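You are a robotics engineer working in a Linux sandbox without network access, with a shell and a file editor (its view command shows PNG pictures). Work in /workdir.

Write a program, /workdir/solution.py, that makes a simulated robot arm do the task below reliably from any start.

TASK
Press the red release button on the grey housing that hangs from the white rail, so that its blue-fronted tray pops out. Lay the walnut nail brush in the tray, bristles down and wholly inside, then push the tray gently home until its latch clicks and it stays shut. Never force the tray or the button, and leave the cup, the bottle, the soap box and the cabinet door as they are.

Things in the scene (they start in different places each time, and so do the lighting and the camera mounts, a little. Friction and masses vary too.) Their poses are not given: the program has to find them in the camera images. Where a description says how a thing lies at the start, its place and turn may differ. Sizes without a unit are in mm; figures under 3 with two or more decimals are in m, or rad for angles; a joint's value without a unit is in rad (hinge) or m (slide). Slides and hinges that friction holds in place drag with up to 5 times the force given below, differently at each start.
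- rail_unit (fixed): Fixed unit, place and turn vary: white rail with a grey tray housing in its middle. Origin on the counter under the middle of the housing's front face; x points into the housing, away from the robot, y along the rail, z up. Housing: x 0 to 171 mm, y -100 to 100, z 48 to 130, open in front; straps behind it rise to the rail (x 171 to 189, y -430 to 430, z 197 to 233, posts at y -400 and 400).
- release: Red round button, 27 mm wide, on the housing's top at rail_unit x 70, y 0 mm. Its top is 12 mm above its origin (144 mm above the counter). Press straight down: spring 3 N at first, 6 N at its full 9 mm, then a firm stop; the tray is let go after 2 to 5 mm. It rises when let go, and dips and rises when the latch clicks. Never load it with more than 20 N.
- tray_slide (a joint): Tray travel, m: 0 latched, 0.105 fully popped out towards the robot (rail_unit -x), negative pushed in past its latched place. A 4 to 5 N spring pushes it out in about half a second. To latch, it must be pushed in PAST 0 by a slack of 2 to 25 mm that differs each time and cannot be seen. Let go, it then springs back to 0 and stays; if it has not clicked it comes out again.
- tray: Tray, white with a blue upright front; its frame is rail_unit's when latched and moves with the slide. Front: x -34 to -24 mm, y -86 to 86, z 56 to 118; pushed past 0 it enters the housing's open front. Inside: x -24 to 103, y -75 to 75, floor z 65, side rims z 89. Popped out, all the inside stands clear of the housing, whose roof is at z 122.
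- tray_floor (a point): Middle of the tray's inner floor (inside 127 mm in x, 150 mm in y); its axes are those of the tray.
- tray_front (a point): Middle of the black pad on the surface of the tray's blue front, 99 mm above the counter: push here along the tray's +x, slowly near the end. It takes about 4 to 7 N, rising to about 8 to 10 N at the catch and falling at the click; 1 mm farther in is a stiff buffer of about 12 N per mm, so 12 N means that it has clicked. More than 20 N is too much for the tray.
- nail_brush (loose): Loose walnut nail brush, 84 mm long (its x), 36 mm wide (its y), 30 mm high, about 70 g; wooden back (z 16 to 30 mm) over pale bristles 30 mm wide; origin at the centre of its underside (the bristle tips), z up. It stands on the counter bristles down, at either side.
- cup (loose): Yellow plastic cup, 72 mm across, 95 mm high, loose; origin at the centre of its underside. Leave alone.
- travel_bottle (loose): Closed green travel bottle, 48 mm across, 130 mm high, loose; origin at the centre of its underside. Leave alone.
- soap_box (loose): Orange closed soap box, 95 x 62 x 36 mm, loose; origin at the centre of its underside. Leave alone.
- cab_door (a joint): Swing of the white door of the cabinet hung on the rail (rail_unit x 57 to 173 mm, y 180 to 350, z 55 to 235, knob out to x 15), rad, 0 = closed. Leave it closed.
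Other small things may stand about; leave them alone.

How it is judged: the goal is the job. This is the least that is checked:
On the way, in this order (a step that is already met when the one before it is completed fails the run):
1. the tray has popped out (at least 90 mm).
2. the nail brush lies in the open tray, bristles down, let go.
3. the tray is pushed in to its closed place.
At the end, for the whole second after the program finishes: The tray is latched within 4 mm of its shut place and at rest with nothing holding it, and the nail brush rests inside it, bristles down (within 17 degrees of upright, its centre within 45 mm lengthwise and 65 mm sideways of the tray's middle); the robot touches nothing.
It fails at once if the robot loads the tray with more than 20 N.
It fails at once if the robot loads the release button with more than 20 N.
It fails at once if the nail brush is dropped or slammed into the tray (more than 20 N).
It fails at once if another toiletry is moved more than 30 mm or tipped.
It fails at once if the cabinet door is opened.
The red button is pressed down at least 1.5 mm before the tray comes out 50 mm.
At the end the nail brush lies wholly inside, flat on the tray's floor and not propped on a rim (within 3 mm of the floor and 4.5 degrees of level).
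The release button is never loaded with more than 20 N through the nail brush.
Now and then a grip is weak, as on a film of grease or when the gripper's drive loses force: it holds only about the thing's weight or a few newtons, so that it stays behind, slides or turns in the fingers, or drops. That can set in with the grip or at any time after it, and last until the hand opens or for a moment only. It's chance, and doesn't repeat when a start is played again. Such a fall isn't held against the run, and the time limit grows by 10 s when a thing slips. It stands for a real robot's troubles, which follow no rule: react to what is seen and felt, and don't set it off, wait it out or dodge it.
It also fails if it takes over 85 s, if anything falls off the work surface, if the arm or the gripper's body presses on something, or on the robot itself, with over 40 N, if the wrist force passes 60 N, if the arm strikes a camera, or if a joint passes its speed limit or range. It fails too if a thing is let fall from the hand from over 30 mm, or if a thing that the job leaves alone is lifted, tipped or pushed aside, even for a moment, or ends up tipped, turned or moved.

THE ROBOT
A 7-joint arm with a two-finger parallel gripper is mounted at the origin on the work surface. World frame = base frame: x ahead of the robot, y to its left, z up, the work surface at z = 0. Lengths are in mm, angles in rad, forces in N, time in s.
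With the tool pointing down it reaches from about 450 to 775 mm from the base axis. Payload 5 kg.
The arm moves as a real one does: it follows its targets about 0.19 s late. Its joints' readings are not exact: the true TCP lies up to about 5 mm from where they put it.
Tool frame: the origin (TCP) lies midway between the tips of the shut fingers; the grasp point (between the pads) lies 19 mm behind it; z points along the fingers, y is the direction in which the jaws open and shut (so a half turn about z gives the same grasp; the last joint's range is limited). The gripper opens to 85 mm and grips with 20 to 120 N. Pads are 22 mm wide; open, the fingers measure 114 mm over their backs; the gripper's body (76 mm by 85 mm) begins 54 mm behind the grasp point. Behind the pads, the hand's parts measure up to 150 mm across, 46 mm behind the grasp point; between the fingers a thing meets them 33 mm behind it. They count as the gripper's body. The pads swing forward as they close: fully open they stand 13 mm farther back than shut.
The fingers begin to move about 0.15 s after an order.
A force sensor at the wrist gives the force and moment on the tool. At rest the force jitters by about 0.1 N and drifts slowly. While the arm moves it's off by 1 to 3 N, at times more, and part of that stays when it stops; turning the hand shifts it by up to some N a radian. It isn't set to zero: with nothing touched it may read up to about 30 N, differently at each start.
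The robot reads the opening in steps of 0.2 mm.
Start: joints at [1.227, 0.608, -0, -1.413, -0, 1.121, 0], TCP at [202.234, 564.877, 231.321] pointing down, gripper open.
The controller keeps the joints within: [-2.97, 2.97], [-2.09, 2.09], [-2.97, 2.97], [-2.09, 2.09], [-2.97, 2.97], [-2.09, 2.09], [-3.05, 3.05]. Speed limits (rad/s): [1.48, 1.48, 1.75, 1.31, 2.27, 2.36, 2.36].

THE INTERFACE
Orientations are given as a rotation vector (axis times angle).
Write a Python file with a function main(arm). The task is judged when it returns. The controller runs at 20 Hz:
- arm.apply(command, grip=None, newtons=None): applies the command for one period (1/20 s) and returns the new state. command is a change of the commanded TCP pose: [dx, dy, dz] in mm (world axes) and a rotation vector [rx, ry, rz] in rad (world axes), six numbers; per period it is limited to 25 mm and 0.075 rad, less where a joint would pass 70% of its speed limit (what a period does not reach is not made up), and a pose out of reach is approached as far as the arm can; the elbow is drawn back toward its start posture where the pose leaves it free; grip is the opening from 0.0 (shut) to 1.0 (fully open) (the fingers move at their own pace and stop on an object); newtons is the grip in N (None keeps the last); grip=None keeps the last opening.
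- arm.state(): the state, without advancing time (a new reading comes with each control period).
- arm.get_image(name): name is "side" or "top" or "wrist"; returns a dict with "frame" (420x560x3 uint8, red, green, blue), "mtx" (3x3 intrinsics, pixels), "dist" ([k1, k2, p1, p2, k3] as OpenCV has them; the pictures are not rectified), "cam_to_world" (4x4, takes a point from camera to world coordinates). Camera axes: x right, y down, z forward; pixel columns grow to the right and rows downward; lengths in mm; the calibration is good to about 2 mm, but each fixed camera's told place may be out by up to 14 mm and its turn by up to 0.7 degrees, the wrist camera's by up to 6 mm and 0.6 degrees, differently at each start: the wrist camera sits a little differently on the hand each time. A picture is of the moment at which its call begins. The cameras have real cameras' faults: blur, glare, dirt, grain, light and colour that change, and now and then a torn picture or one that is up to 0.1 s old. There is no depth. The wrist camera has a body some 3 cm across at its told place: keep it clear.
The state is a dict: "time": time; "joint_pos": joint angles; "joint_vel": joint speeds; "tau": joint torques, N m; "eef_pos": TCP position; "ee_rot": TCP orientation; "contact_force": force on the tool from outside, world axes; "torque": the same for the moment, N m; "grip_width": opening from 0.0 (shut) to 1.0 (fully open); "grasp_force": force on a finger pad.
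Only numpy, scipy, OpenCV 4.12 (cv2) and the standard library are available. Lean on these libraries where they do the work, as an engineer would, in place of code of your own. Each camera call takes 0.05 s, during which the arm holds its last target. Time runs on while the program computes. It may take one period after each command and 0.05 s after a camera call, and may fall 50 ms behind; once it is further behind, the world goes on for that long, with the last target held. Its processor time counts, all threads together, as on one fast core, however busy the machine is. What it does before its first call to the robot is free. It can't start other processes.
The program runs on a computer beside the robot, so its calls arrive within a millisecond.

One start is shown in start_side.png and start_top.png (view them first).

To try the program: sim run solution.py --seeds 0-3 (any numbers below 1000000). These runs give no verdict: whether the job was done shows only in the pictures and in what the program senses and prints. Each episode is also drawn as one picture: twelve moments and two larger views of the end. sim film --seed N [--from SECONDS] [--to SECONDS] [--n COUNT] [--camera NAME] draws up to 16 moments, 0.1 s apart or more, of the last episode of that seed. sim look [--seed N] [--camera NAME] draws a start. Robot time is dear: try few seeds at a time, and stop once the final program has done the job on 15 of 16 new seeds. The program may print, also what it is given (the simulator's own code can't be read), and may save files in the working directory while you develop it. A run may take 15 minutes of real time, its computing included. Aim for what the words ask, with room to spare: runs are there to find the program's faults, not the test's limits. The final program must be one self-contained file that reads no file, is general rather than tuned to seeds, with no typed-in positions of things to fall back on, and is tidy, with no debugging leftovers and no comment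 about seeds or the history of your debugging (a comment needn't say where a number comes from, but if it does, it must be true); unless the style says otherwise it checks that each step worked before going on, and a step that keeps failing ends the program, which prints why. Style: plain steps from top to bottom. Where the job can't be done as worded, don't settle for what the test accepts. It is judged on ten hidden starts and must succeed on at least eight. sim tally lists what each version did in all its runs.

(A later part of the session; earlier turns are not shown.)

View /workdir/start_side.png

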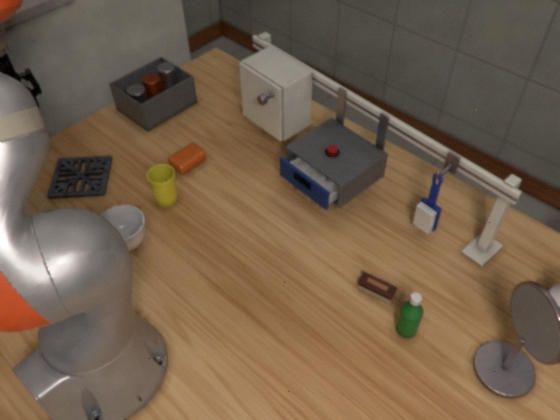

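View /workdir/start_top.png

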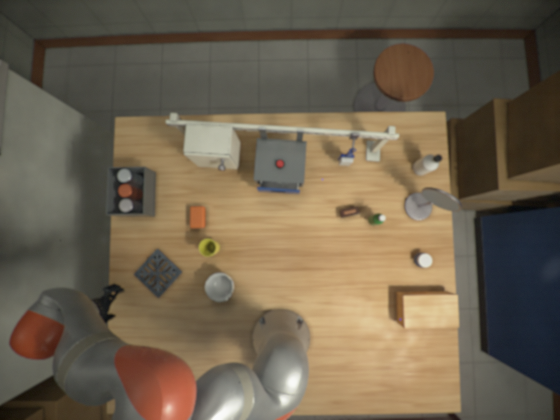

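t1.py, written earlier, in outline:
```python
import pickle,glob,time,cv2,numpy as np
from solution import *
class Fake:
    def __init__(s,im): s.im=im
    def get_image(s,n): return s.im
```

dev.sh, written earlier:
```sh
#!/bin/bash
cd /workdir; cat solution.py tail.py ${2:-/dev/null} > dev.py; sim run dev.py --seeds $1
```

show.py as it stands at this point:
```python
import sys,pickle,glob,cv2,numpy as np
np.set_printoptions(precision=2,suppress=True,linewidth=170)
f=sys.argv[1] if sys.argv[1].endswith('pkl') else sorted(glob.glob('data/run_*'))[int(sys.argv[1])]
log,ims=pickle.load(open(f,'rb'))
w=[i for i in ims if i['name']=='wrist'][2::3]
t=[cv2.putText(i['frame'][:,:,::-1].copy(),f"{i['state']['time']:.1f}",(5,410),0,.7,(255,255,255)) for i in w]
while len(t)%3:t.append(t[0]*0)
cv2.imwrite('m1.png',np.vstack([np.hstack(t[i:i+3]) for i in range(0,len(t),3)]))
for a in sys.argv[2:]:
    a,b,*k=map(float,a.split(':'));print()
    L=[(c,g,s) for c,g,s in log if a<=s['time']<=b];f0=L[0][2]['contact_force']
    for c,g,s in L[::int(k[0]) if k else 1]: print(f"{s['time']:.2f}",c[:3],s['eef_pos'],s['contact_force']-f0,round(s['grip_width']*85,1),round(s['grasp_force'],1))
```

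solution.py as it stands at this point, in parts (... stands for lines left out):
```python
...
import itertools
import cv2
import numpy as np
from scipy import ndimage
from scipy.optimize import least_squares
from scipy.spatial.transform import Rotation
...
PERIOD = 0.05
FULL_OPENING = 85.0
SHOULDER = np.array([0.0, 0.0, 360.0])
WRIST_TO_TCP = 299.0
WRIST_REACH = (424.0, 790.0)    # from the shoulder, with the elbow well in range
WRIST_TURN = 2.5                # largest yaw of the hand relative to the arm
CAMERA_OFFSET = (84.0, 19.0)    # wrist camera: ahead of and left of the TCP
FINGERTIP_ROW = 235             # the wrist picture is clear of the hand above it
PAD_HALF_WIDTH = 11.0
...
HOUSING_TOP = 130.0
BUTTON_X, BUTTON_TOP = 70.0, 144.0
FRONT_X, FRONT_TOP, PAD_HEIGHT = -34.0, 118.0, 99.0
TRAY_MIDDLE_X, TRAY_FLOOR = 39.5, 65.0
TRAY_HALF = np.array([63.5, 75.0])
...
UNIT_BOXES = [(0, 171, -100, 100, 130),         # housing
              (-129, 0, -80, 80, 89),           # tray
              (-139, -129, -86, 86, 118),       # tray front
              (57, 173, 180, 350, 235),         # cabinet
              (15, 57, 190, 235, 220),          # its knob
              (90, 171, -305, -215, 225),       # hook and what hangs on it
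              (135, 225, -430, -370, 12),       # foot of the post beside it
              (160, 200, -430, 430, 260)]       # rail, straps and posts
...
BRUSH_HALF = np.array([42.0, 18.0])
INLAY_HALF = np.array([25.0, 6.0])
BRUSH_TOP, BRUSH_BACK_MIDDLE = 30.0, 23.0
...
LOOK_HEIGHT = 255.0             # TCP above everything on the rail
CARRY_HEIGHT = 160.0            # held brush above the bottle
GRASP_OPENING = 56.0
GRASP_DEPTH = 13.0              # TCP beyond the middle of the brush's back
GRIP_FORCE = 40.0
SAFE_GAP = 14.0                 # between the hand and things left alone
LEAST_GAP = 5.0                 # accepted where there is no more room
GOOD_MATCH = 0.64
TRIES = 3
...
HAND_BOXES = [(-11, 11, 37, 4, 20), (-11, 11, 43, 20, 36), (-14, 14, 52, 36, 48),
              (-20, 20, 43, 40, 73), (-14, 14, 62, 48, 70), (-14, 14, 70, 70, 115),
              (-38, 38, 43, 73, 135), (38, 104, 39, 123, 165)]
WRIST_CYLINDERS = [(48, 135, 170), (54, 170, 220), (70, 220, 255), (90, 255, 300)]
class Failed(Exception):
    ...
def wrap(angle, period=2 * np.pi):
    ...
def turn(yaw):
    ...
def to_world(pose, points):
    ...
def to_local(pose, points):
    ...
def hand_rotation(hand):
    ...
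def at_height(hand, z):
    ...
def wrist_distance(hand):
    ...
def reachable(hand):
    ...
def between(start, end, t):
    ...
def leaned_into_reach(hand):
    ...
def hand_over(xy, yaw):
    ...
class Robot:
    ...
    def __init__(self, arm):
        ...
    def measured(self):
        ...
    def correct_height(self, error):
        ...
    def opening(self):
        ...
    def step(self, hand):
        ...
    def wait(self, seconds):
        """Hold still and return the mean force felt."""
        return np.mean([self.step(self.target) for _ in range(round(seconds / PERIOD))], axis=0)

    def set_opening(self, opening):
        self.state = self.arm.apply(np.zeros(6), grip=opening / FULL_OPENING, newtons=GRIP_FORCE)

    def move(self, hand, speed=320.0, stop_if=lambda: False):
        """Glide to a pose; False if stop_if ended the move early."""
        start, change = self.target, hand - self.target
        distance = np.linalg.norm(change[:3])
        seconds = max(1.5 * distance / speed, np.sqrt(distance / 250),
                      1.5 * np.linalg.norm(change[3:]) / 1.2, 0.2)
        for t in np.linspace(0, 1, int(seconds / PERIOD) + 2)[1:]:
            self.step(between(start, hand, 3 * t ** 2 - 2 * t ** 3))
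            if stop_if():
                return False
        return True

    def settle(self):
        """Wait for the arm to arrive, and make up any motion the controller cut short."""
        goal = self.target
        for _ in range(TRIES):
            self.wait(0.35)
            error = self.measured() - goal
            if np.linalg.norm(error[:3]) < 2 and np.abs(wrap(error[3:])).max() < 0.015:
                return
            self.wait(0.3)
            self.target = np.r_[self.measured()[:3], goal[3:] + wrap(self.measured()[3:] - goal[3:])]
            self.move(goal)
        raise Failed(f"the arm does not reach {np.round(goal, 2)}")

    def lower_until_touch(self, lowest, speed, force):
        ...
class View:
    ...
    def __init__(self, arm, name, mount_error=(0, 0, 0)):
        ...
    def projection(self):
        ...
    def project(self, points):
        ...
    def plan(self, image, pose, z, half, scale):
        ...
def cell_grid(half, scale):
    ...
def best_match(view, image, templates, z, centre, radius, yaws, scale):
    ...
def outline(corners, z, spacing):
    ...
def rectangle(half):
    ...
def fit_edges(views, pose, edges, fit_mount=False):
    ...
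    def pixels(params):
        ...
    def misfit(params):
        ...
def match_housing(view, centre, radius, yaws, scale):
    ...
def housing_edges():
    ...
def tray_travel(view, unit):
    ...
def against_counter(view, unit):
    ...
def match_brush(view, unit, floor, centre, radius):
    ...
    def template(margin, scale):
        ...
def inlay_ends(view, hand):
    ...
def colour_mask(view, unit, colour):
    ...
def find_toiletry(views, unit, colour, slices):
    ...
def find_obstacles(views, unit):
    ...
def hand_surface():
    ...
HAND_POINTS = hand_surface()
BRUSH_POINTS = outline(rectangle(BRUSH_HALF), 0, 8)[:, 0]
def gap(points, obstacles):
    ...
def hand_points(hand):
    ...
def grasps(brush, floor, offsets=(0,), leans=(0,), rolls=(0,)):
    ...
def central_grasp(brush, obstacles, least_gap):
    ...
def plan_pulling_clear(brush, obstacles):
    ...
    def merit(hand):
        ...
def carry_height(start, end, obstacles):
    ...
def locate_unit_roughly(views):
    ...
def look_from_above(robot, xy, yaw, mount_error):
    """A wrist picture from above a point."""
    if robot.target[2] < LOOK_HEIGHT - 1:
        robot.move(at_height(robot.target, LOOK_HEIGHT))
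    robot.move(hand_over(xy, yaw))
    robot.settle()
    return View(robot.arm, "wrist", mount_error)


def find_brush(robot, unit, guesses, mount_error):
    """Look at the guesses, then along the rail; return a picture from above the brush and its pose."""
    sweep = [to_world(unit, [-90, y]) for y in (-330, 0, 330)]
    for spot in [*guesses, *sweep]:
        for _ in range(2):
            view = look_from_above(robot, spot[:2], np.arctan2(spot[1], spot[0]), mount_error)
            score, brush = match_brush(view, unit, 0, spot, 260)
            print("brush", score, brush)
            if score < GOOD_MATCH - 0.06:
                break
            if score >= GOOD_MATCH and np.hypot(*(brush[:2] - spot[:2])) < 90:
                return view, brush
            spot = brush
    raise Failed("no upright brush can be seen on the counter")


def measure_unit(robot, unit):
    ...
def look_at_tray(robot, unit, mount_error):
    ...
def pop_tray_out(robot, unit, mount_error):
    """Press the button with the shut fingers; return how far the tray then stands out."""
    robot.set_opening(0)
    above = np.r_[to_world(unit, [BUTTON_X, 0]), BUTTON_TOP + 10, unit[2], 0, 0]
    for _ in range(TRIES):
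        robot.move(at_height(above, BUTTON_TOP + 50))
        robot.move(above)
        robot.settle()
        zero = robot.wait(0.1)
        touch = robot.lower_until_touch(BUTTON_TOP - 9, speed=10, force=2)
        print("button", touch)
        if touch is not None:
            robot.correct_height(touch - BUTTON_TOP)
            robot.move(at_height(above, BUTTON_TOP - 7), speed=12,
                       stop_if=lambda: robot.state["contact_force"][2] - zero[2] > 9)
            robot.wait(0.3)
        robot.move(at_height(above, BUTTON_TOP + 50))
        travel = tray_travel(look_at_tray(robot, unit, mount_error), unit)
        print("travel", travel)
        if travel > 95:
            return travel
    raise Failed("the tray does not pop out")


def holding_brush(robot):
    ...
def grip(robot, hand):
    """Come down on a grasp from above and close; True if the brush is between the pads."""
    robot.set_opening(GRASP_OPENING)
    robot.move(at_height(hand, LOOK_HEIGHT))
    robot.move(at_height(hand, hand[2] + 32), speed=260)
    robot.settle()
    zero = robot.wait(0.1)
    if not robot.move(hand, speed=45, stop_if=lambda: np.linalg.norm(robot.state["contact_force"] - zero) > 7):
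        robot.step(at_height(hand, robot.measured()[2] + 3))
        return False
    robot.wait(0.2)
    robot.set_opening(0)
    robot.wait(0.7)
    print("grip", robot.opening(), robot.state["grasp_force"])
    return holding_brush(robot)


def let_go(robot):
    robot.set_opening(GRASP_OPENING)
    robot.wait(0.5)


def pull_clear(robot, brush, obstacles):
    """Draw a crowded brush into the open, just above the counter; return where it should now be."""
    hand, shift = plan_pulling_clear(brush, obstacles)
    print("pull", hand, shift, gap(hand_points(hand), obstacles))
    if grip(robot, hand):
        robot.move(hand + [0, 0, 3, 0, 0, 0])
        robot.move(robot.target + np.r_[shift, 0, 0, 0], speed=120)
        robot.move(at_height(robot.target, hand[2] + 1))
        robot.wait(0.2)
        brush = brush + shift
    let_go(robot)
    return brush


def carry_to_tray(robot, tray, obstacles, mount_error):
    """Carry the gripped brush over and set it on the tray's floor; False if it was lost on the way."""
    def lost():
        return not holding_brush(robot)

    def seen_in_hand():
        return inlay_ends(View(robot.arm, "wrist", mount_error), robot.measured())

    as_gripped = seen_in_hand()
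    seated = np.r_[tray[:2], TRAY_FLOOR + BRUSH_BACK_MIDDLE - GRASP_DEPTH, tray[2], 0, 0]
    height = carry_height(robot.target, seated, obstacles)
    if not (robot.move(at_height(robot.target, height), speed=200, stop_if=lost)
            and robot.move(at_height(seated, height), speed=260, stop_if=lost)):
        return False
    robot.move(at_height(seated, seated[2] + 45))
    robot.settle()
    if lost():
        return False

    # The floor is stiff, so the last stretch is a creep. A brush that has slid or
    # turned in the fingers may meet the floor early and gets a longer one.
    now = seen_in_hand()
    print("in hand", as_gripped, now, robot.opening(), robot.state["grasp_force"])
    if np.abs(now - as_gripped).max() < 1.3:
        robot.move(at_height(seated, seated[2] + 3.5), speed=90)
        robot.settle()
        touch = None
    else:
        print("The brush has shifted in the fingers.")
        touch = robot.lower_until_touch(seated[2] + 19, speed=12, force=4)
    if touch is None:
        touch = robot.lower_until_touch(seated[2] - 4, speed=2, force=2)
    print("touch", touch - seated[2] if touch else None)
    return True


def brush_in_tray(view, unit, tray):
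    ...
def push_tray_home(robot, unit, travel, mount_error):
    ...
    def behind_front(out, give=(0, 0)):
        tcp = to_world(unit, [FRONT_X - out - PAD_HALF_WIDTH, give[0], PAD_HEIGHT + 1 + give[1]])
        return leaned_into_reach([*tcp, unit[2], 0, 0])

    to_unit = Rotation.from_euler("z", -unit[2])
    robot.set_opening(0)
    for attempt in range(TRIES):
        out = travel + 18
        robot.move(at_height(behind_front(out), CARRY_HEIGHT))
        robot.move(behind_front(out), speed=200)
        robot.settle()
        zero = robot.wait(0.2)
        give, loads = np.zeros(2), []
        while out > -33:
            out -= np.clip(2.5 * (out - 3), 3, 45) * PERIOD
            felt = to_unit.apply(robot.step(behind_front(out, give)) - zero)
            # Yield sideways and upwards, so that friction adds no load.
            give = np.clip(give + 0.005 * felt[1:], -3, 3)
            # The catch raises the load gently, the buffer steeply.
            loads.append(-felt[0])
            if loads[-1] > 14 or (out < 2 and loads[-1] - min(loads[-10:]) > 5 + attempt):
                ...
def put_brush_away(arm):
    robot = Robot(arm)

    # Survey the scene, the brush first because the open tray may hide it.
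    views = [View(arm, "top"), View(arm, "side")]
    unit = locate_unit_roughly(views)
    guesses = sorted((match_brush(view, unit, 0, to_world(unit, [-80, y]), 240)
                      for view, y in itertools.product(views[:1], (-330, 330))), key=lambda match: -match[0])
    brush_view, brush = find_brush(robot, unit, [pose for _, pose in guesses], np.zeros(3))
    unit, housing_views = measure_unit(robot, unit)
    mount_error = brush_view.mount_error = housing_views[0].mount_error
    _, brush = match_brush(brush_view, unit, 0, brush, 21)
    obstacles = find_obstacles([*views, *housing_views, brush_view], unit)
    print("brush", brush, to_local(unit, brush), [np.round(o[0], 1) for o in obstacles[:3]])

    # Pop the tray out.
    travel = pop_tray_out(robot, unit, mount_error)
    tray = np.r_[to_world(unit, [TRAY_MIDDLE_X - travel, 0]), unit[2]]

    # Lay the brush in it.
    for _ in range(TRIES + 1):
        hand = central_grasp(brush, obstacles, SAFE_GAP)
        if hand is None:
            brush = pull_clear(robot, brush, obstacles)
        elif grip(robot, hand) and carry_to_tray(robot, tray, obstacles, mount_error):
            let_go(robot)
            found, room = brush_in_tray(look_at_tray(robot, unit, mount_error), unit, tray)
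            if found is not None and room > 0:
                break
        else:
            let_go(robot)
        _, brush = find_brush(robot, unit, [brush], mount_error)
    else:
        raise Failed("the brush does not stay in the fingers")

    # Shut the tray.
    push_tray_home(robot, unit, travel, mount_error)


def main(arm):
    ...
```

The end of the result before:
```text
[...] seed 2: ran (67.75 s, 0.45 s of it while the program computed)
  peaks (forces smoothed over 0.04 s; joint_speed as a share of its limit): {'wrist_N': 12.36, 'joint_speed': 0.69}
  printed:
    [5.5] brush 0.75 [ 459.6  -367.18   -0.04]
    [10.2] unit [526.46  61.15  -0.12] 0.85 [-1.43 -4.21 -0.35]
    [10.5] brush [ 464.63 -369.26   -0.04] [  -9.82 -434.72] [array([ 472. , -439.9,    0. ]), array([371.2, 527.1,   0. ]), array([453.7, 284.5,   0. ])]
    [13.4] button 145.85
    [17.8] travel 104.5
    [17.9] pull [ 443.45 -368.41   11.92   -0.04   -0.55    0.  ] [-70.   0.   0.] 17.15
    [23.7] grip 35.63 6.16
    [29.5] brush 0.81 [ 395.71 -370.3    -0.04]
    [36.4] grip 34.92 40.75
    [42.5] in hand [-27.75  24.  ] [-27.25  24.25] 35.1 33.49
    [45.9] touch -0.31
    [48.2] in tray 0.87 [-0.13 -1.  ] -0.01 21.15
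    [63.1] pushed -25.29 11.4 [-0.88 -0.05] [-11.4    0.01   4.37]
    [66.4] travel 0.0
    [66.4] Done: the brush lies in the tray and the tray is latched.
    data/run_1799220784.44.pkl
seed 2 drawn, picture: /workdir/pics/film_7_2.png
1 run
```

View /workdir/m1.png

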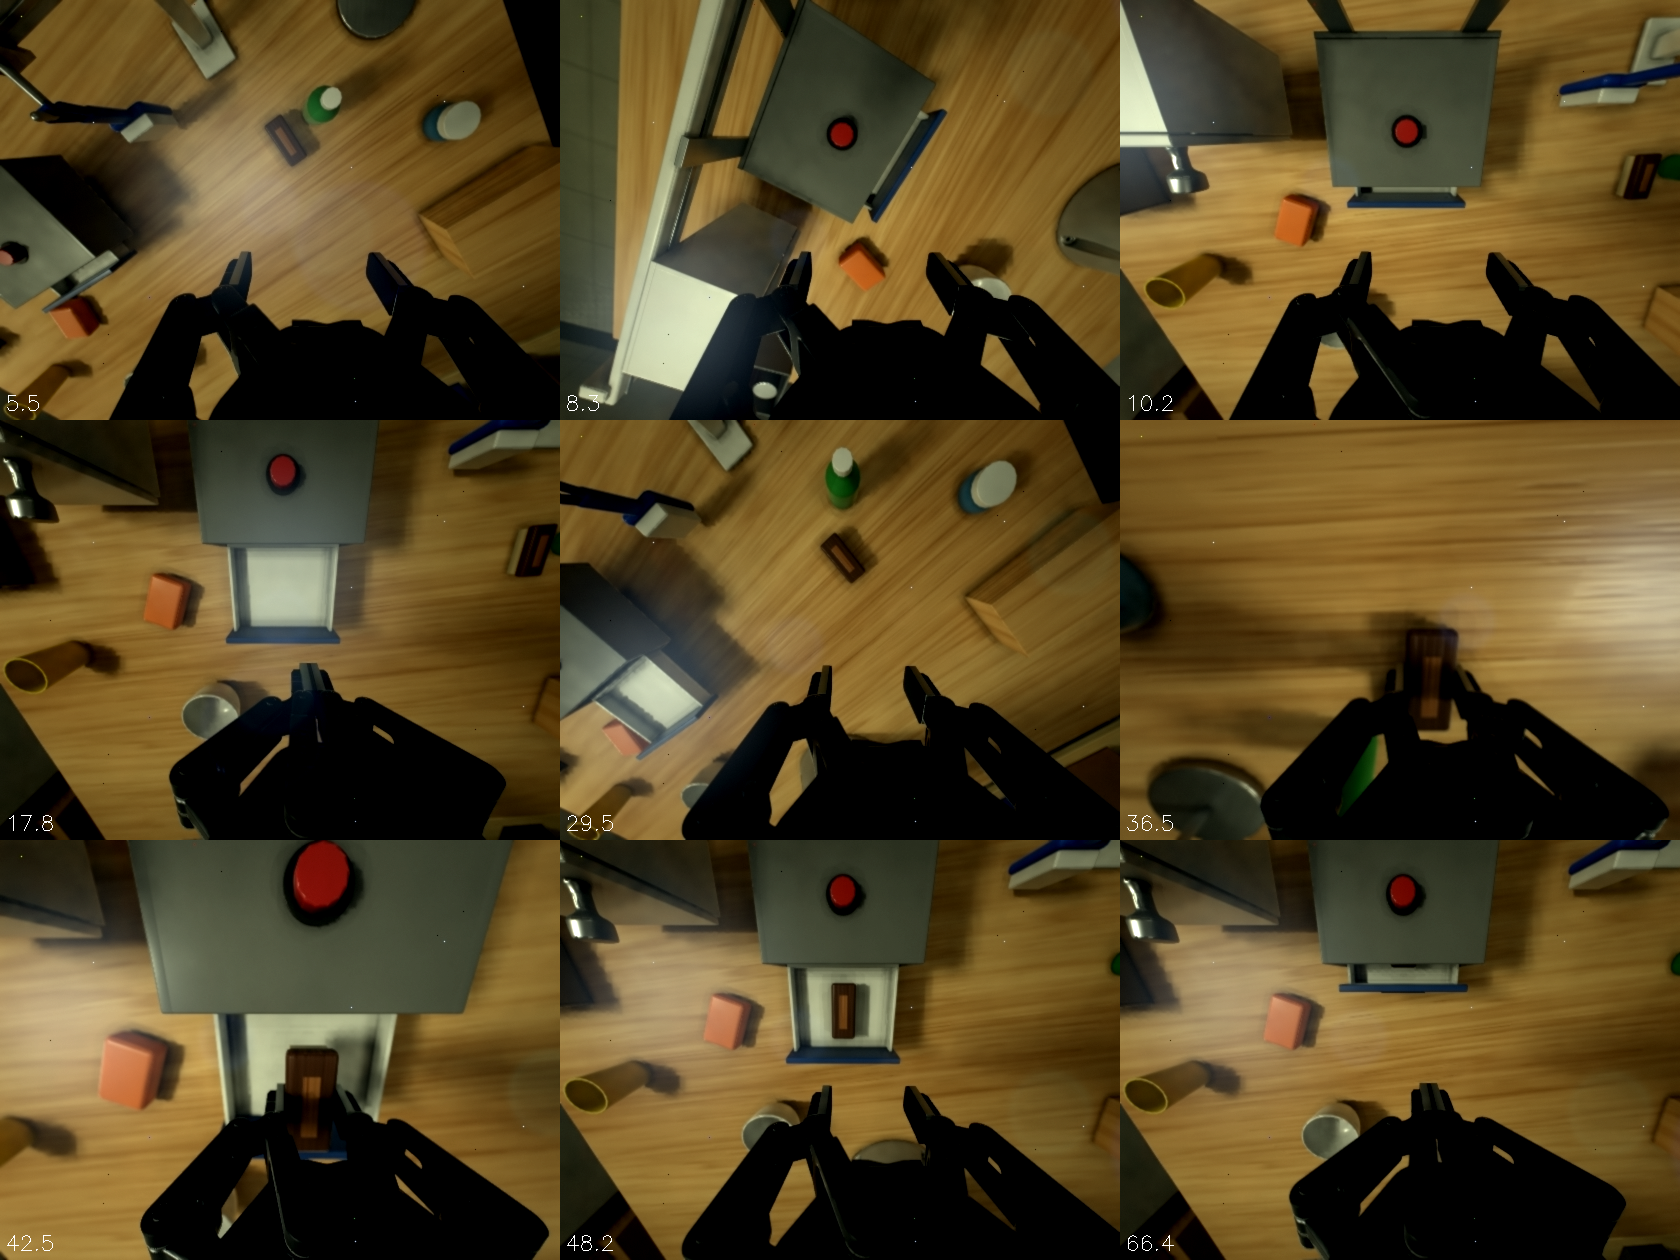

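```bash
cd /workdir; python3 - <<'E'
s=open('/workdir/solution.py').read()
def rep(a,b,n=1):
    global s
    assert a in s,a
    s=s.replace(a,b)
a=s.index('    def move(self');b=s.index('    def settle')
s=s[:a]+'''    def move(self, hand, speed=380.0, ramp=0.3, stop_if=lambda: False):
        """Glide to a pose, taking ramp seconds to get going; False if stop_if ended the move early."""
        start, change = self.target, hand - self.target
        swing = np.arctan2(hand[1], hand[0]) - np.arctan2(start[1], start[0])
        cruise = max(np.linalg.norm(change[:3]) / speed, abs(swing) / 0.8,
                     abs(wrist_distance(hand) - wrist_distance(start)) / 240,
                     np.linalg.norm(change[3:]) / 1.3, abs(change[3] - swing) / 1.3,
                     np.linalg.norm(change[4:]) / 0.6)
        pace = np.convolve(np.ones(int(cruise / PERIOD) + 1), np.ones(round(ramp / PERIOD)))
        for t in np.cumsum(pace) / pace.sum():
            self.step(between(start, hand, t))
            if stop_if():
                return False
        return True

'''+s[b:]
rep('''    if robot.target[2] < LOOK_HEIGHT - 1:
        robot.move(at_height(robot.target, LOOK_HEIGHT))
''','')
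rep('''    for spot in [*guesses, *sweep]:
''','''    robot.move(at_height(robot.target, LOOK_HEIGHT))
    for spot in [*guesses, *sweep]:
''')
rep('''        robot.move(at_height(above, BUTTON_TOP + 50))
        robot.move(above)''','''        robot.move(at_height(above, BUTTON_TOP + 50))
        robot.move(above, speed=150)''')
rep('''            robot.wait(0.3)
        robot.move(at_height(above, BUTTON_TOP + 50))''','''            robot.wait(0.2)
        robot.move(at_height(above, BUTTON_TOP + 15))''')
rep("BUTTON_TOP + 10, unit[2], 0, 0]","BUTTON_TOP + 9, unit[2], 0, 0]")
rep("robot.move(at_height(above, BUTTON_TOP - 7), speed=12,","robot.move(at_height(above, BUTTON_TOP - 6.5), speed=12, ramp=0.1,")
rep("hand[2] + 32), speed=260)","hand[2] + 30), speed=300)")
rep("robot.move(hand, speed=45, stop_if","robot.move(hand, speed=45, ramp=0.1, stop_if")
rep("robot.wait(0.7)","robot.wait(0.5)")
rep('''    robot.set_opening(GRASP_OPENING)
    robot.wait(0.5)''','''    robot.set_opening(GRASP_OPENING)
    robot.wait(0.35)''')
rep("speed=200, stop_if=lost)","speed=200, ramp=0.4, stop_if=lost)")
rep("speed=260, stop_if=lost)","speed=300, ramp=0.5, stop_if=lost)")
rep("robot.move(at_height(seated, seated[2] + 45))","robot.move(at_height(seated, seated[2] + 45), speed=150)")
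rep("np.clip(2.5 * (out - 3), 3, 45)","np.clip(3 * (out - 2), 4, 50)")
rep("min(loads[-10:])","min(loads[-8:])")
rep('''        _, brush = find_brush(robot, unit, [brush], mount_error)''','''        _, brush = find_brush(robot, unit, [brush], mount_error)''')
open('/workdir/solution.py','w').write(s)
E
./dev.sh 3-6
```

```text
seed 3: ran (46.05 s, 0.4 s of it while the program computed)
  peaks (forces smoothed over 0.04 s; joint_speed as a share of its limit): {'wrist_N': 12.2, 'joint_speed': 0.55}
  printed:
    [2.2] brush 0.64 [392.47 437.31   2.07]
    [6.0] unit [489.85  -1.94   0.03] 0.91 [ 1.75 -0.92  2.46]
    [6.2] brush [394.36 436.07   2.07] [-82.2 440.7] [array([ 504.3, -379.7,    0. ]), array([325.5, 272.2,   0. ]), array([ 413.9, -268.4,    0. ])]
    [9.1] button 145.83
    [11.6] travel 106.5
    [16.4] grip 34.92 40.53
    [21.8] in hand [-28.25  24.  ] [-2.75 25.5 ] 34.74 46.55
    [21.8] The brush has shifted in the fingers.
    [32.5] touch 2.68
    [34.2] in tray 0.75 [-0.1 -2. ] 0.01 21.25
    [42.6] pushed -10.89 10.64 [-0.58 -0.66] [-10.64  -0.12   4.8 ]
    [44.8] travel 1.5
    [44.8] Done: the brush lies in the tray and the tray is latched.
    data/run_1799220891.64.pkl
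seed 4: ran (43.03 s, 0.47 s of it while the program computed)
  peaks (forces smoothed over 0.04 s; joint_speed as a share of its limit): {'wrist_N': 12.71, 'joint_speed': 0.63}
  printed:
    [3.9] brush 0.7 [ 547.67 -312.64    1.01]
    [7.6] unit [571.26  44.63  -0.12] 0.88 [ 0.43  1.45 -3.11]
    [7.8] brush [ 547.67 -312.64    1.01] [  17.59 -357.62] [array([458.3, 426.1,   0. ]), array([400.3, 263.7,   0. ]), array([ 521.5, -424.5,    0.3])]
    [10.6] button 146.31
    [14.1] travel 104.5
    [18.9] grip 34.92 40.93
    [23.8] in hand [-24.25  26.75] [-25.25  26.25] 34.92 40.28
    [27.3] touch -0.33
    [28.9] in tray 0.87 [1.   0.02] 0.02 20.18
    [39.3] pushed -19.85 11.47 [-1.72  0.7 ] [-11.47  -0.64   4.43]
    [41.7] travel 0.5
    [41.7] Done: the brush lies in the tray and the tray is latched.
    data/run_1799220887.06.pkl
seed 5: ran (51.23 s, 0.42 s of it while the program computed)
  peaks (forces smoothed over 0.04 s; joint_speed as a share of its limit): {'wrist_N': 12.3, 'joint_speed': 0.65}
  printed:
    [3.9] brush 0.89 [ 600.52 -304.36    2.81]
    [7.3] unit [614.95 -31.91  -0.06] 0.87 [-1.3   4.39 -0.35]
    [7.5] brush [ 597.45 -301.14    2.81] [  -0.85 -269.79] [array([434.3, 255.8,   0. ]), array([ 435.3, -264.3,    0. ]), array([480.9, 376.1,   0. ])]
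    [10.3] button 146.36
    [13.8] travel 104.0
    [13.9] pull [ 574.59 -293.33   10.58   -0.33   -0.3     0.  ] [ -42.1  -101.63    0.  ] 37.03
    [17.9] grip 35.1 39.91
    [22.5] brush 0.9 [ 555.05 -403.72    2.83]
    [26.1] grip 34.92 41.5
    [30.2] in hand [-26.25   0.25] [-26.25   0.25] 34.92 40.85
    [33.6] touch -0.32
    [35.3] in tray 0.88 [ 0. -1.] 0.0 21.47
    [47.4] pushed -26.49 10.82 [-0.75  0.85] [-10.82  -0.03   3.75]
    [49.9] travel -0.5
    [49.9] Done: the brush lies in the tray and the tray is latched.
    data/run_1799220898.38.pkl
seed 6: ran (36.79 s, 0.29 s of it while the program computed)
  peaks (forces smoothed over 0.04 s; joint_speed as a share of its limit): {'wrist_N': 12.84, 'joint_speed': 0.62}
  printed:
    [3.8] brush 0.76 [ 415.06 -269.36    1.79]
    [7.4] unit [552.27  40.85  -0.03] 0.88 [-1.09 -2.53  5.49]
    [7.6] brush [ 417.04 -269.05    1.79] [-126.49 -313.57] [array([543.1, 464.3,   0. ]), array([ 498.9, -362.8,    0. ]), array([403.1, 285.1,   0. ])]
    [10.4] button 146.31
    [12.9] travel 104.0
    [17.2] grip 35.1 39.48
    [21.1] in hand [-26.75  24.75] [-26.25  24.75] 34.92 39.91
    [24.3] touch -0.18
    [26.0] in tray 0.68 [0. 0.] 0.01 21.37
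    [33.4] pushed -8.09 11.35 [-1.29  0.16] [-11.35  -0.7    4.85]
    [35.5] travel 0.0
    [35.5] Done: the brush lies in the tray and the tray is latched.
    data/run_1799220884.38.pkl
seed 3 drawn, picture: /workdir/pics/film_11_3.png
seed 4 drawn, picture: /workdir/pics/film_11_4.png
seed 5 drawn, picture: /workdir/pics/film_11_5.png
seed 6 drawn, picture: /workdir/pics/film_11_6.png
4 run
```

```bash
cd /workdir; cat > inhand.py <<'E'
from t1 import *
import sys
rows=[]
for f in sorted(glob.glob('data/run_*'))[int(sys.argv[1]):]:
    log,ims=pickle.load(open(f,'rb'))
    w=[i for i in ims if i['name']=='wrist'][2::3]
    t=[i for i in w if 28<i['state']['grip_width']*85<42]
    if len(t)<2: continue
    row=[cv2.resize((255*(i['frame'][185:335,250:370,::-1]/255)**.6).astype(np.uint8),None,fx=2,fy=2) for i in t[-2:]]
    cv2.putText(row[0],f[-10:-4],(0,15),0,.5,(255,255,255));rows.append(np.hstack(row))
while len(rows)%4:rows.append(rows[0]*0)
cv2.imwrite('m2.png',np.vstack([np.hstack(rows[i:i+4]) for i in range(0,len(rows),4)]))
E
python3 inhand.py 1; python3 show.py data/run_1799220891.64.pkl 16:22:4 32:32.9 40:43:2
```

View /workdir/m2.png

View /workdir/m1.png

```text

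16.00 [0. 0. 0.] [394.37 436.03  12.02] [0. 0. 0.] 55.9 0.0
16.20 [0. 0. 0.] [394.5  436.18  12.04] [-0.15 -0.14  6.37] 34.9 40.6
16.40 [0. 0. 0.] [394.49 436.18  12.03] [-0.41 -0.48  6.64] 34.9 40.5
16.75 [0.  0.  4.9] [394.29 436.    13.66] [-0.16 -0.12 -1.67] 34.9 39.9
16.95 [0.  0.  9.8] [394.3  436.    28.76] [-0.39  0.71 -1.54] 34.9 39.9
17.15 [0.  0.  9.8] [394.47 436.19  60.83] [ 0.01  0.8  -1.62] 34.9 39.9
17.35 [0.  0.  9.8] [394.57 436.29  99.12] [ 0.06 -0.2  -0.91] 34.9 39.9
17.55 [0.  0.  9.8] [394.59 436.32 138.19] [-0.63  0.05 -0.72] 34.9 39.9
17.75 [0.  0.  9.8] [394.6  436.32 177.36] [ 0.41 -0.09 -0.67] 35.6 7.7
17.95 [0.   0.   6.12] [394.62 436.34 215.94] [-0.57  0.26 -0.49] 34.7 46.5
18.15 [0.   0.   1.22] [394.55 436.27 244.29] [ 0.29 -0.55  0.23] 34.7 46.5
18.35 [ 3.01 -6.37  0.  ] [395.56 433.76 255.04] [-0.44  1.59 -0.16] 34.7 46.5
18.55 [  5.01 -12.78   0.  ] [404.81 414.06 256.59] [ 0.21  2.19 -0.79] 34.7 46.5
18.75 [  4.34 -15.88   0.  ] [422.84 370.04 256.81] [-0.54  1.65 -1.55] 34.7 46.5
18.95 [  2.42 -15.56   0.  ] [441.22 309.84 256.91] [ 1.    1.04 -0.22] 34.7 46.5
19.15 [  0.62 -15.06   0.  ] [452.88 247.57 256.92] [ 1.33  0.68 -1.42] 34.7 46.5
19.35 [ -1.03 -14.39   0.  ] [457.3  186.72 256.91] [ 0.14 -0.57 -0.63] 34.7 46.5
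19.55 [ -2.53 -13.57   0.  ] [454.94 128.37 256.91] [ 2.47  0.86 -0.87] 34.7 46.5
19.75 [ -3.04 -10.15   0.  ] [446.44  73.25 256.9 ] [ 1.03 -0.47 -0.11] 34.7 46.5
19.95 [-1.81 -4.83  0.  ] [434.74  28.84 256.88] [-0.62 -0.41 -0.91] 34.7 46.5
20.15 [ 0.    0.   -1.18] [426.08   4.08 256.85] [-0.16 -0.6  -0.99] 34.7 46.5
20.35 [ 0.    0.   -5.92] [423.34  -2.98 252.9 ] [ 0.17  0.97 -0.24] 34.7 46.5
20.55 [ 0.    0.   -7.11] [423.14  -3.85 234.5 ] [1.07 0.56 0.17] 34.7 46.5
20.75 [ 0.    0.   -7.11] [423.14  -3.96 207.56] [ 0.29  0.16 -0.48] 34.7 46.5
20.95 [ 0.   -0.   -7.11] [423.14  -3.98 179.3 ] [ 1.17  0.77 -0.23] 34.7 46.5
21.15 [ 0.    0.   -4.74] [423.12  -3.97 151.01] [ 0.67  0.94 -0.73] 34.7 46.5
21.35 [0. 0. 0.] [422.93  -3.97 129.52] [ 0.62  1.03 -1.86] 34.7 46.6
21.55 [0. 0. 0.] [422.82  -4.   122.79] [ 0.47  0.93 -0.97] 34.7 46.5
21.90 [0. 0. 0.] [422.88  -3.97 121.84] [ 0.81  0.89 -0.68] 34.7 46.5

32.00 [ 0.   0.  -0.1] [422.86  -3.98  80.38] [0. 0. 0.] 34.7 46.5
32.05 [ 0.   0.  -0.1] [422.87  -3.98  80.28] [-0.02  0.14 -0.08] 34.7 46.6
32.10 [ 0.   0.  -0.1] [422.88  -3.99  80.18] [-0.2  -0.01 -0.01] 34.7 46.5
32.15 [ 0.   0.  -0.1] [422.87  -3.98  80.08] [-0.21  0.08 -0.05] 34.7 46.6
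32.20 [ 0.   0.  -0.1] [422.87  -3.97  79.98] [-0.17  0.13 -0.15] 34.7 46.6
32.25 [ 0.   0.  -0.1] [422.86  -3.98  79.88] [-0.13  0.05 -0.11] 34.7 46.5
32.30 [ 0.   0.  -0.1] [422.86  -3.98  79.77] [-0.23  0.1   0.08] 34.7 46.5
32.35 [ 0.   0.  -0.1] [422.86  -3.97  79.67] [-0.31  0.01 -0.01] 34.7 46.6
32.40 [ 0.   0.  -0.1] [422.88  -3.97  79.58] [-0.06 -0.09  1.07] 34.7 46.7
32.45 [ 0.   0.  -0.1] [422.92  -3.99  79.51] [ 0.17 -0.1   2.46] 34.7 46.9
32.50 [0.   0.   1.38] [422.96  -3.97  79.43] [ 0.22 -0.02  3.64] 34.7 47.0
32.55 [ 0.   0.  -0.8] [422.92  -3.97  79.48] [-0.47 -0.14  2.31] 34.7 47.0
32.60 [0. 0. 0.] [422.87  -3.98  79.65] [-0.28 -0.23  0.27] 34.7 46.6
32.65 [0. 0. 0.] [422.88  -3.98  79.71] [-0.31 -0.14  0.03] 34.7 46.6
32.70 [0. 0. 0.] [422.87  -3.99  79.72] [-0.31 -0.2   0.02] 34.7 46.6
32.75 [0. 0. 0.] [422.88  -3.98  79.71] [-0.36  0.01  0.79] 40.6 0.0
32.80 [0. 0. 0.] [422.87  -3.97  79.72] [-0.4  -0.23  0.76] 47.9 0.0
32.85 [0. 0. 0.] [422.89  -3.98  79.72] [-0.41 -0.12  0.71] 54.9 0.0
32.90 [0. 0. 0.] [422.88  -3.98  79.71] [-0.21 -0.26  0.68] 55.9 0.0

40.00 [0.2 0.  0. ] [443.55  -3.81 100.93] [0. 0. 0.] 0.0 4.3
40.10 [0.2 0.  0. ] [443.93  -3.82 100.93] [ 0.1  -0.08 -0.21] 0.0 4.4
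40.20 [0.2 0.  0. ] [444.31  -3.8  100.93] [-0.13 -0.01  0.  ] 0.0 4.4
40.30 [0.2 0.  0. ] [444.74  -3.79 100.94] [ 0.45  0.42 -0.68] 0.0 4.2
40.40 [ 0.2  0.  -0. ] [445.18  -3.78 100.94] [ 1.19  0.26 -1.38] 0.0 3.8
40.50 [ 0.2   0.   -0.01] [445.64  -3.77 100.95] [ 2.08  0.25 -2.02] 0.0 3.5
40.60 [ 0.2   0.   -0.01] [446.09  -3.77 100.95] [ 2.37  0.4  -2.18] 0.0 3.2
40.70 [ 0.2   0.   -0.01] [446.56  -3.76 100.96] [ 2.72  0.51 -2.13] 0.0 2.9
40.80 [ 0.2   0.   -0.01] [446.98  -3.75 100.94] [ 3.07  0.7  -1.78] 0.0 2.9
40.90 [ 0.2   0.01 -0.  ] [447.41  -3.73 100.94] [ 2.95  0.65 -1.47] 0.0 2.9
41.00 [ 0.2  0.  -0. ] [447.82  -3.73 100.93] [ 3.27  0.64 -0.85] 0.0 2.9
41.10 [ 0.2  0.  -0. ] [448.22  -3.73 100.93] [ 3.17  0.6  -0.59] 0.0 2.9
41.20 [ 0.2  0.  -0. ] [448.64  -3.71 100.94] [ 3.36  0.6  -0.48] 0.0 2.9
41.30 [0.2 0.  0. ] [449.04  -3.71 100.94] [ 3.25  0.62 -0.38] 0.0 2.9
41.40 [ 0.2  0.  -0. ] [449.46  -3.69 100.94] [ 3.68  0.71 -0.69] 0.0 2.7
41.50 [ 0.2  0.  -0. ] [449.91  -3.69 100.94] [ 4.16  0.84 -1.3 ] 0.0 2.4
41.60 [ 0.2   0.01 -0.  ] [450.34  -3.68 100.95] [ 3.74  0.85 -1.34] 0.0 2.8
41.70 [0.2  0.01 0.  ] [450.66  -3.68 100.93] [ 3.23  0.58 -0.34] 0.0 2.8
41.80 [0.2 0.  0. ] [451.07  -3.67 100.93] [ 3.58  0.6  -0.04] 0.0 2.8
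41.90 [0.2 0.  0. ] [451.48  -3.65 100.93] [3.35 0.51 0.24] 0.0 2.8
42.00 [0.2 0.  0. ] [451.87  -3.65 100.93] [3.26 0.55 0.15] 0.0 2.8
42.10 [0.2 0.  0. ] [452.27  -3.63 100.93] [3.5  0.51 0.01] 0.0 2.8
42.20 [0.2 0.  0. ] [452.67  -3.65 100.94] [ 3.41  0.55 -0.37] 0.0 2.8
42.30 [ 0.2  0.  -0. ] [453.07  -3.65 100.94] [ 3.46  0.67 -0.39] 0.0 2.8
42.40 [ 0.2  0.  -0. ] [453.46  -3.62 100.94] [ 3.35  1.15 -0.35] 0.0 2.8
42.50 [0.2 0.  0. ] [453.76  -3.62 100.93] [1.48 0.8  1.26] 0.0 3.7
42.60 [0.2  0.   0.01] [454.01  -3.61 100.91] [-0.6   0.72  3.32] 0.0 4.8
42.70 [-2.   -0.06  0.02] [454.25  -3.61 100.92] [-2.63  0.67  5.21] 0.0 5.8
42.80 [-0.68 -0.    0.02] [453.98  -3.61 100.95] [1.73 0.65 0.76] 0.0 3.7
42.90 [-1.36 -0.01  0.04] [453.11  -3.65 100.99] [ 4.78  0.57 -3.7 ] 0.0 2.2
43.00 [-2.02 -0.01  0.05] [451.29  -3.68 100.99] [ 4.84  0.23 -4.8 ] 0.0 2.1
```

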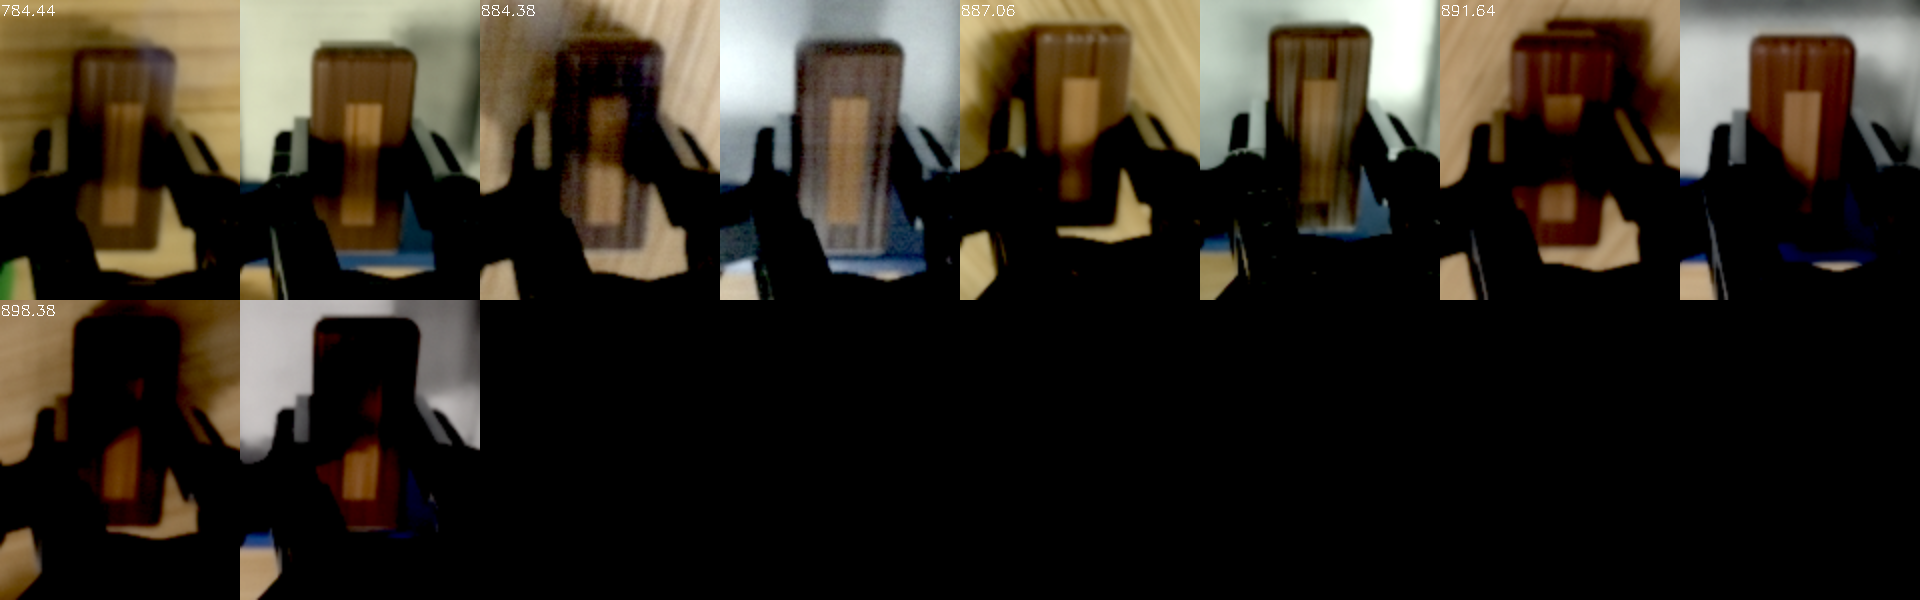

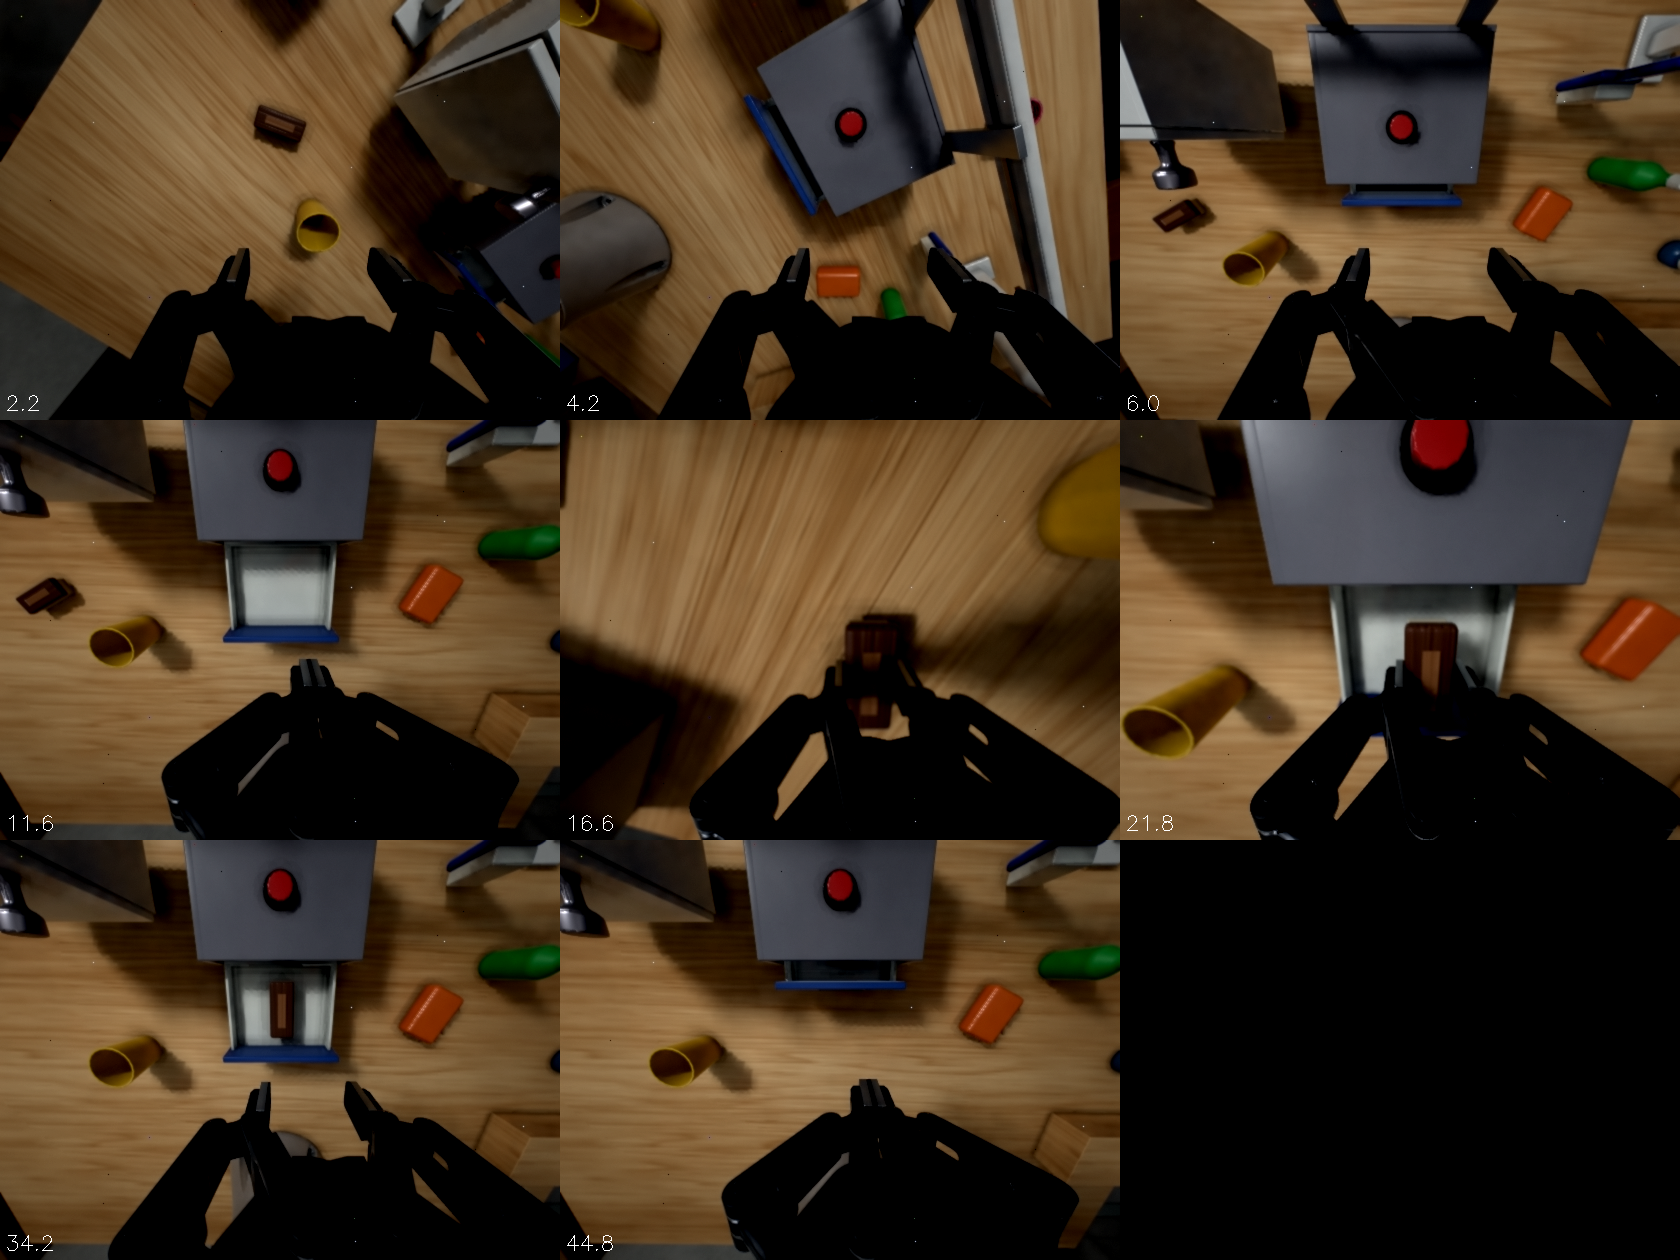

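```bash
cd /workdir; cat > t3.py <<'E'
from t1 import *
import sys
def tm(margin,scale,inl,blur,w=.8):
    x, y = np.abs(cell_grid(BRUSH_HALF + margin, scale))
    back, inlay = (np.clip((hx - x) / scale + 0.5, 0, 1) * np.clip((hy - y) / scale + 0.5, 0, 1) for hx, hy in (BRUSH_HALF, inl))
    return cv2.GaussianBlur((1 - back + w * inlay).astype(np.float32), (0, 0), blur / scale)
tiles=[]
for f in sorted(glob.glob('data/run_*')):
    log,ims=pickle.load(open(f,'rb'))
    W=[V(i) for i in ims if i['name']=='wrist'][2::3]
    v=W[0];c=v.to_world[:2,3]
    _,b=match_brush(v,None,0,c,120)
    tiles.append(cv2.resize(v.plan(v.rgb,b,30,(60,35),.5)[:,:,::-1],None,fx=1.5,fy=1.5)**.7*5.2)
    out=[]
    for name,img in [('light',v.light),('logR',np.log(v.rgb[...,0]+12)),('logR4',np.log(v.rgb[...,0]+3))]:
        for ms,inl,w in [((6,-3),(25,6),.8),((4,-4),(25.5,6.5),.55)]:
            T=lambda s:[tm(m,s,inl,1.5,w) for m in ms]
            true=[best_match(v,img,[t],30,b,2,b[2]+np.linspace(-.06,.06,7),1)[0] for t in T(1)]
            fl=0
            for w2 in W[1:2]+W[-1:]:
                im2={'light':w2.light,'logR':np.log(w2.rgb[...,0]+12),'logR4':np.log(w2.rgb[...,0]+3)}[name]
                for cc in [b[:2]*[1,-1],[700,0]]:
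                    _,p=best_match(w2,im2,[tm(m,3,inl,1.5,w) for m in (6,-3)],30,cc,200,np.arange(0,np.pi,np.pi/18),3)
                    if np.hypot(*(p-b)[:2])>50: fl=max(fl,best_match(w2,im2,T(1),30,p,6,p[2]+np.linspace(-.12,.12,13),1)[0])
            out.append(f'{true[0]:.2f} {true[1]:.2f} f{fl:.2f} |')
    print(f[-10:-4],*out)
    F=np.array([s['contact_force'] for c,g,s in log]);i=[k for k,(c,g,s) in enumerate(log) if abs(s['eef_pos'][2]-77)<5 and s['grasp_force']>15]
    print('    touchdown peak',np.linalg.norm(F[i]-F[i[0]],axis=1).max().round(1))
cv2.imwrite('m2.png',np.vstack([np.hstack(tiles[:3]),np.hstack(tiles[3:6])]))
E
python3 t3.py
```

View /workdir/m2.png

```text
501.19 0.74 0.83 f0.57 | 0.67 0.84 f0.58 | 0.69 0.73 f0.61 | 0.59 0.75 f0.62 | 0.66 0.66 f0.60 | 0.56 0.69 f0.61 |
    touchdown peak 28.2
784.44 0.73 0.80 f0.51 | 0.71 0.85 f0.47 | 0.74 0.84 f0.53 | 0.70 0.88 f0.49 | 0.74 0.84 f0.48 | 0.70 0.88 f0.45 |
    touchdown peak 5.3
884.38 0.67 0.87 f0.67 | 0.61 0.90 f0.66 | 0.67 0.89 f0.67 | 0.61 0.92 f0.66 | 0.67 0.88 f0.67 | 0.60 0.92 f0.66 |
    touchdown peak 8.6
887.06 0.62 0.87 f0.64 | 0.56 0.91 f0.61 | 0.62 0.89 f0.63 | 0.56 0.93 f0.64 | 0.62 0.89 f0.63 | 0.55 0.93 f0.60 |
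    touchdown peak 8.8
891.64 0.53 0.82 f0.59 | 0.47 0.87 f0.58 | 0.49 0.84 f0.67 | 0.41 0.89 f0.67 | 0.44 0.83 f0.67 | 0.35 0.89 f0.67 |
    touchdown peak 5.2
898.38 0.84 0.96 f0.60 | 0.81 0.97 f0.58 | 0.82 0.92 f0.68 | 0.77 0.95 f0.66 | 0.81 0.87 f0.68 | 0.75 0.93 f0.66 |
    touchdown peak 6.4
[ WARN:0@6.043] global loadsave.cpp:1063 imwrite_ Unsupported depth image for selected encoder is fallbacked to CV_8U.
```

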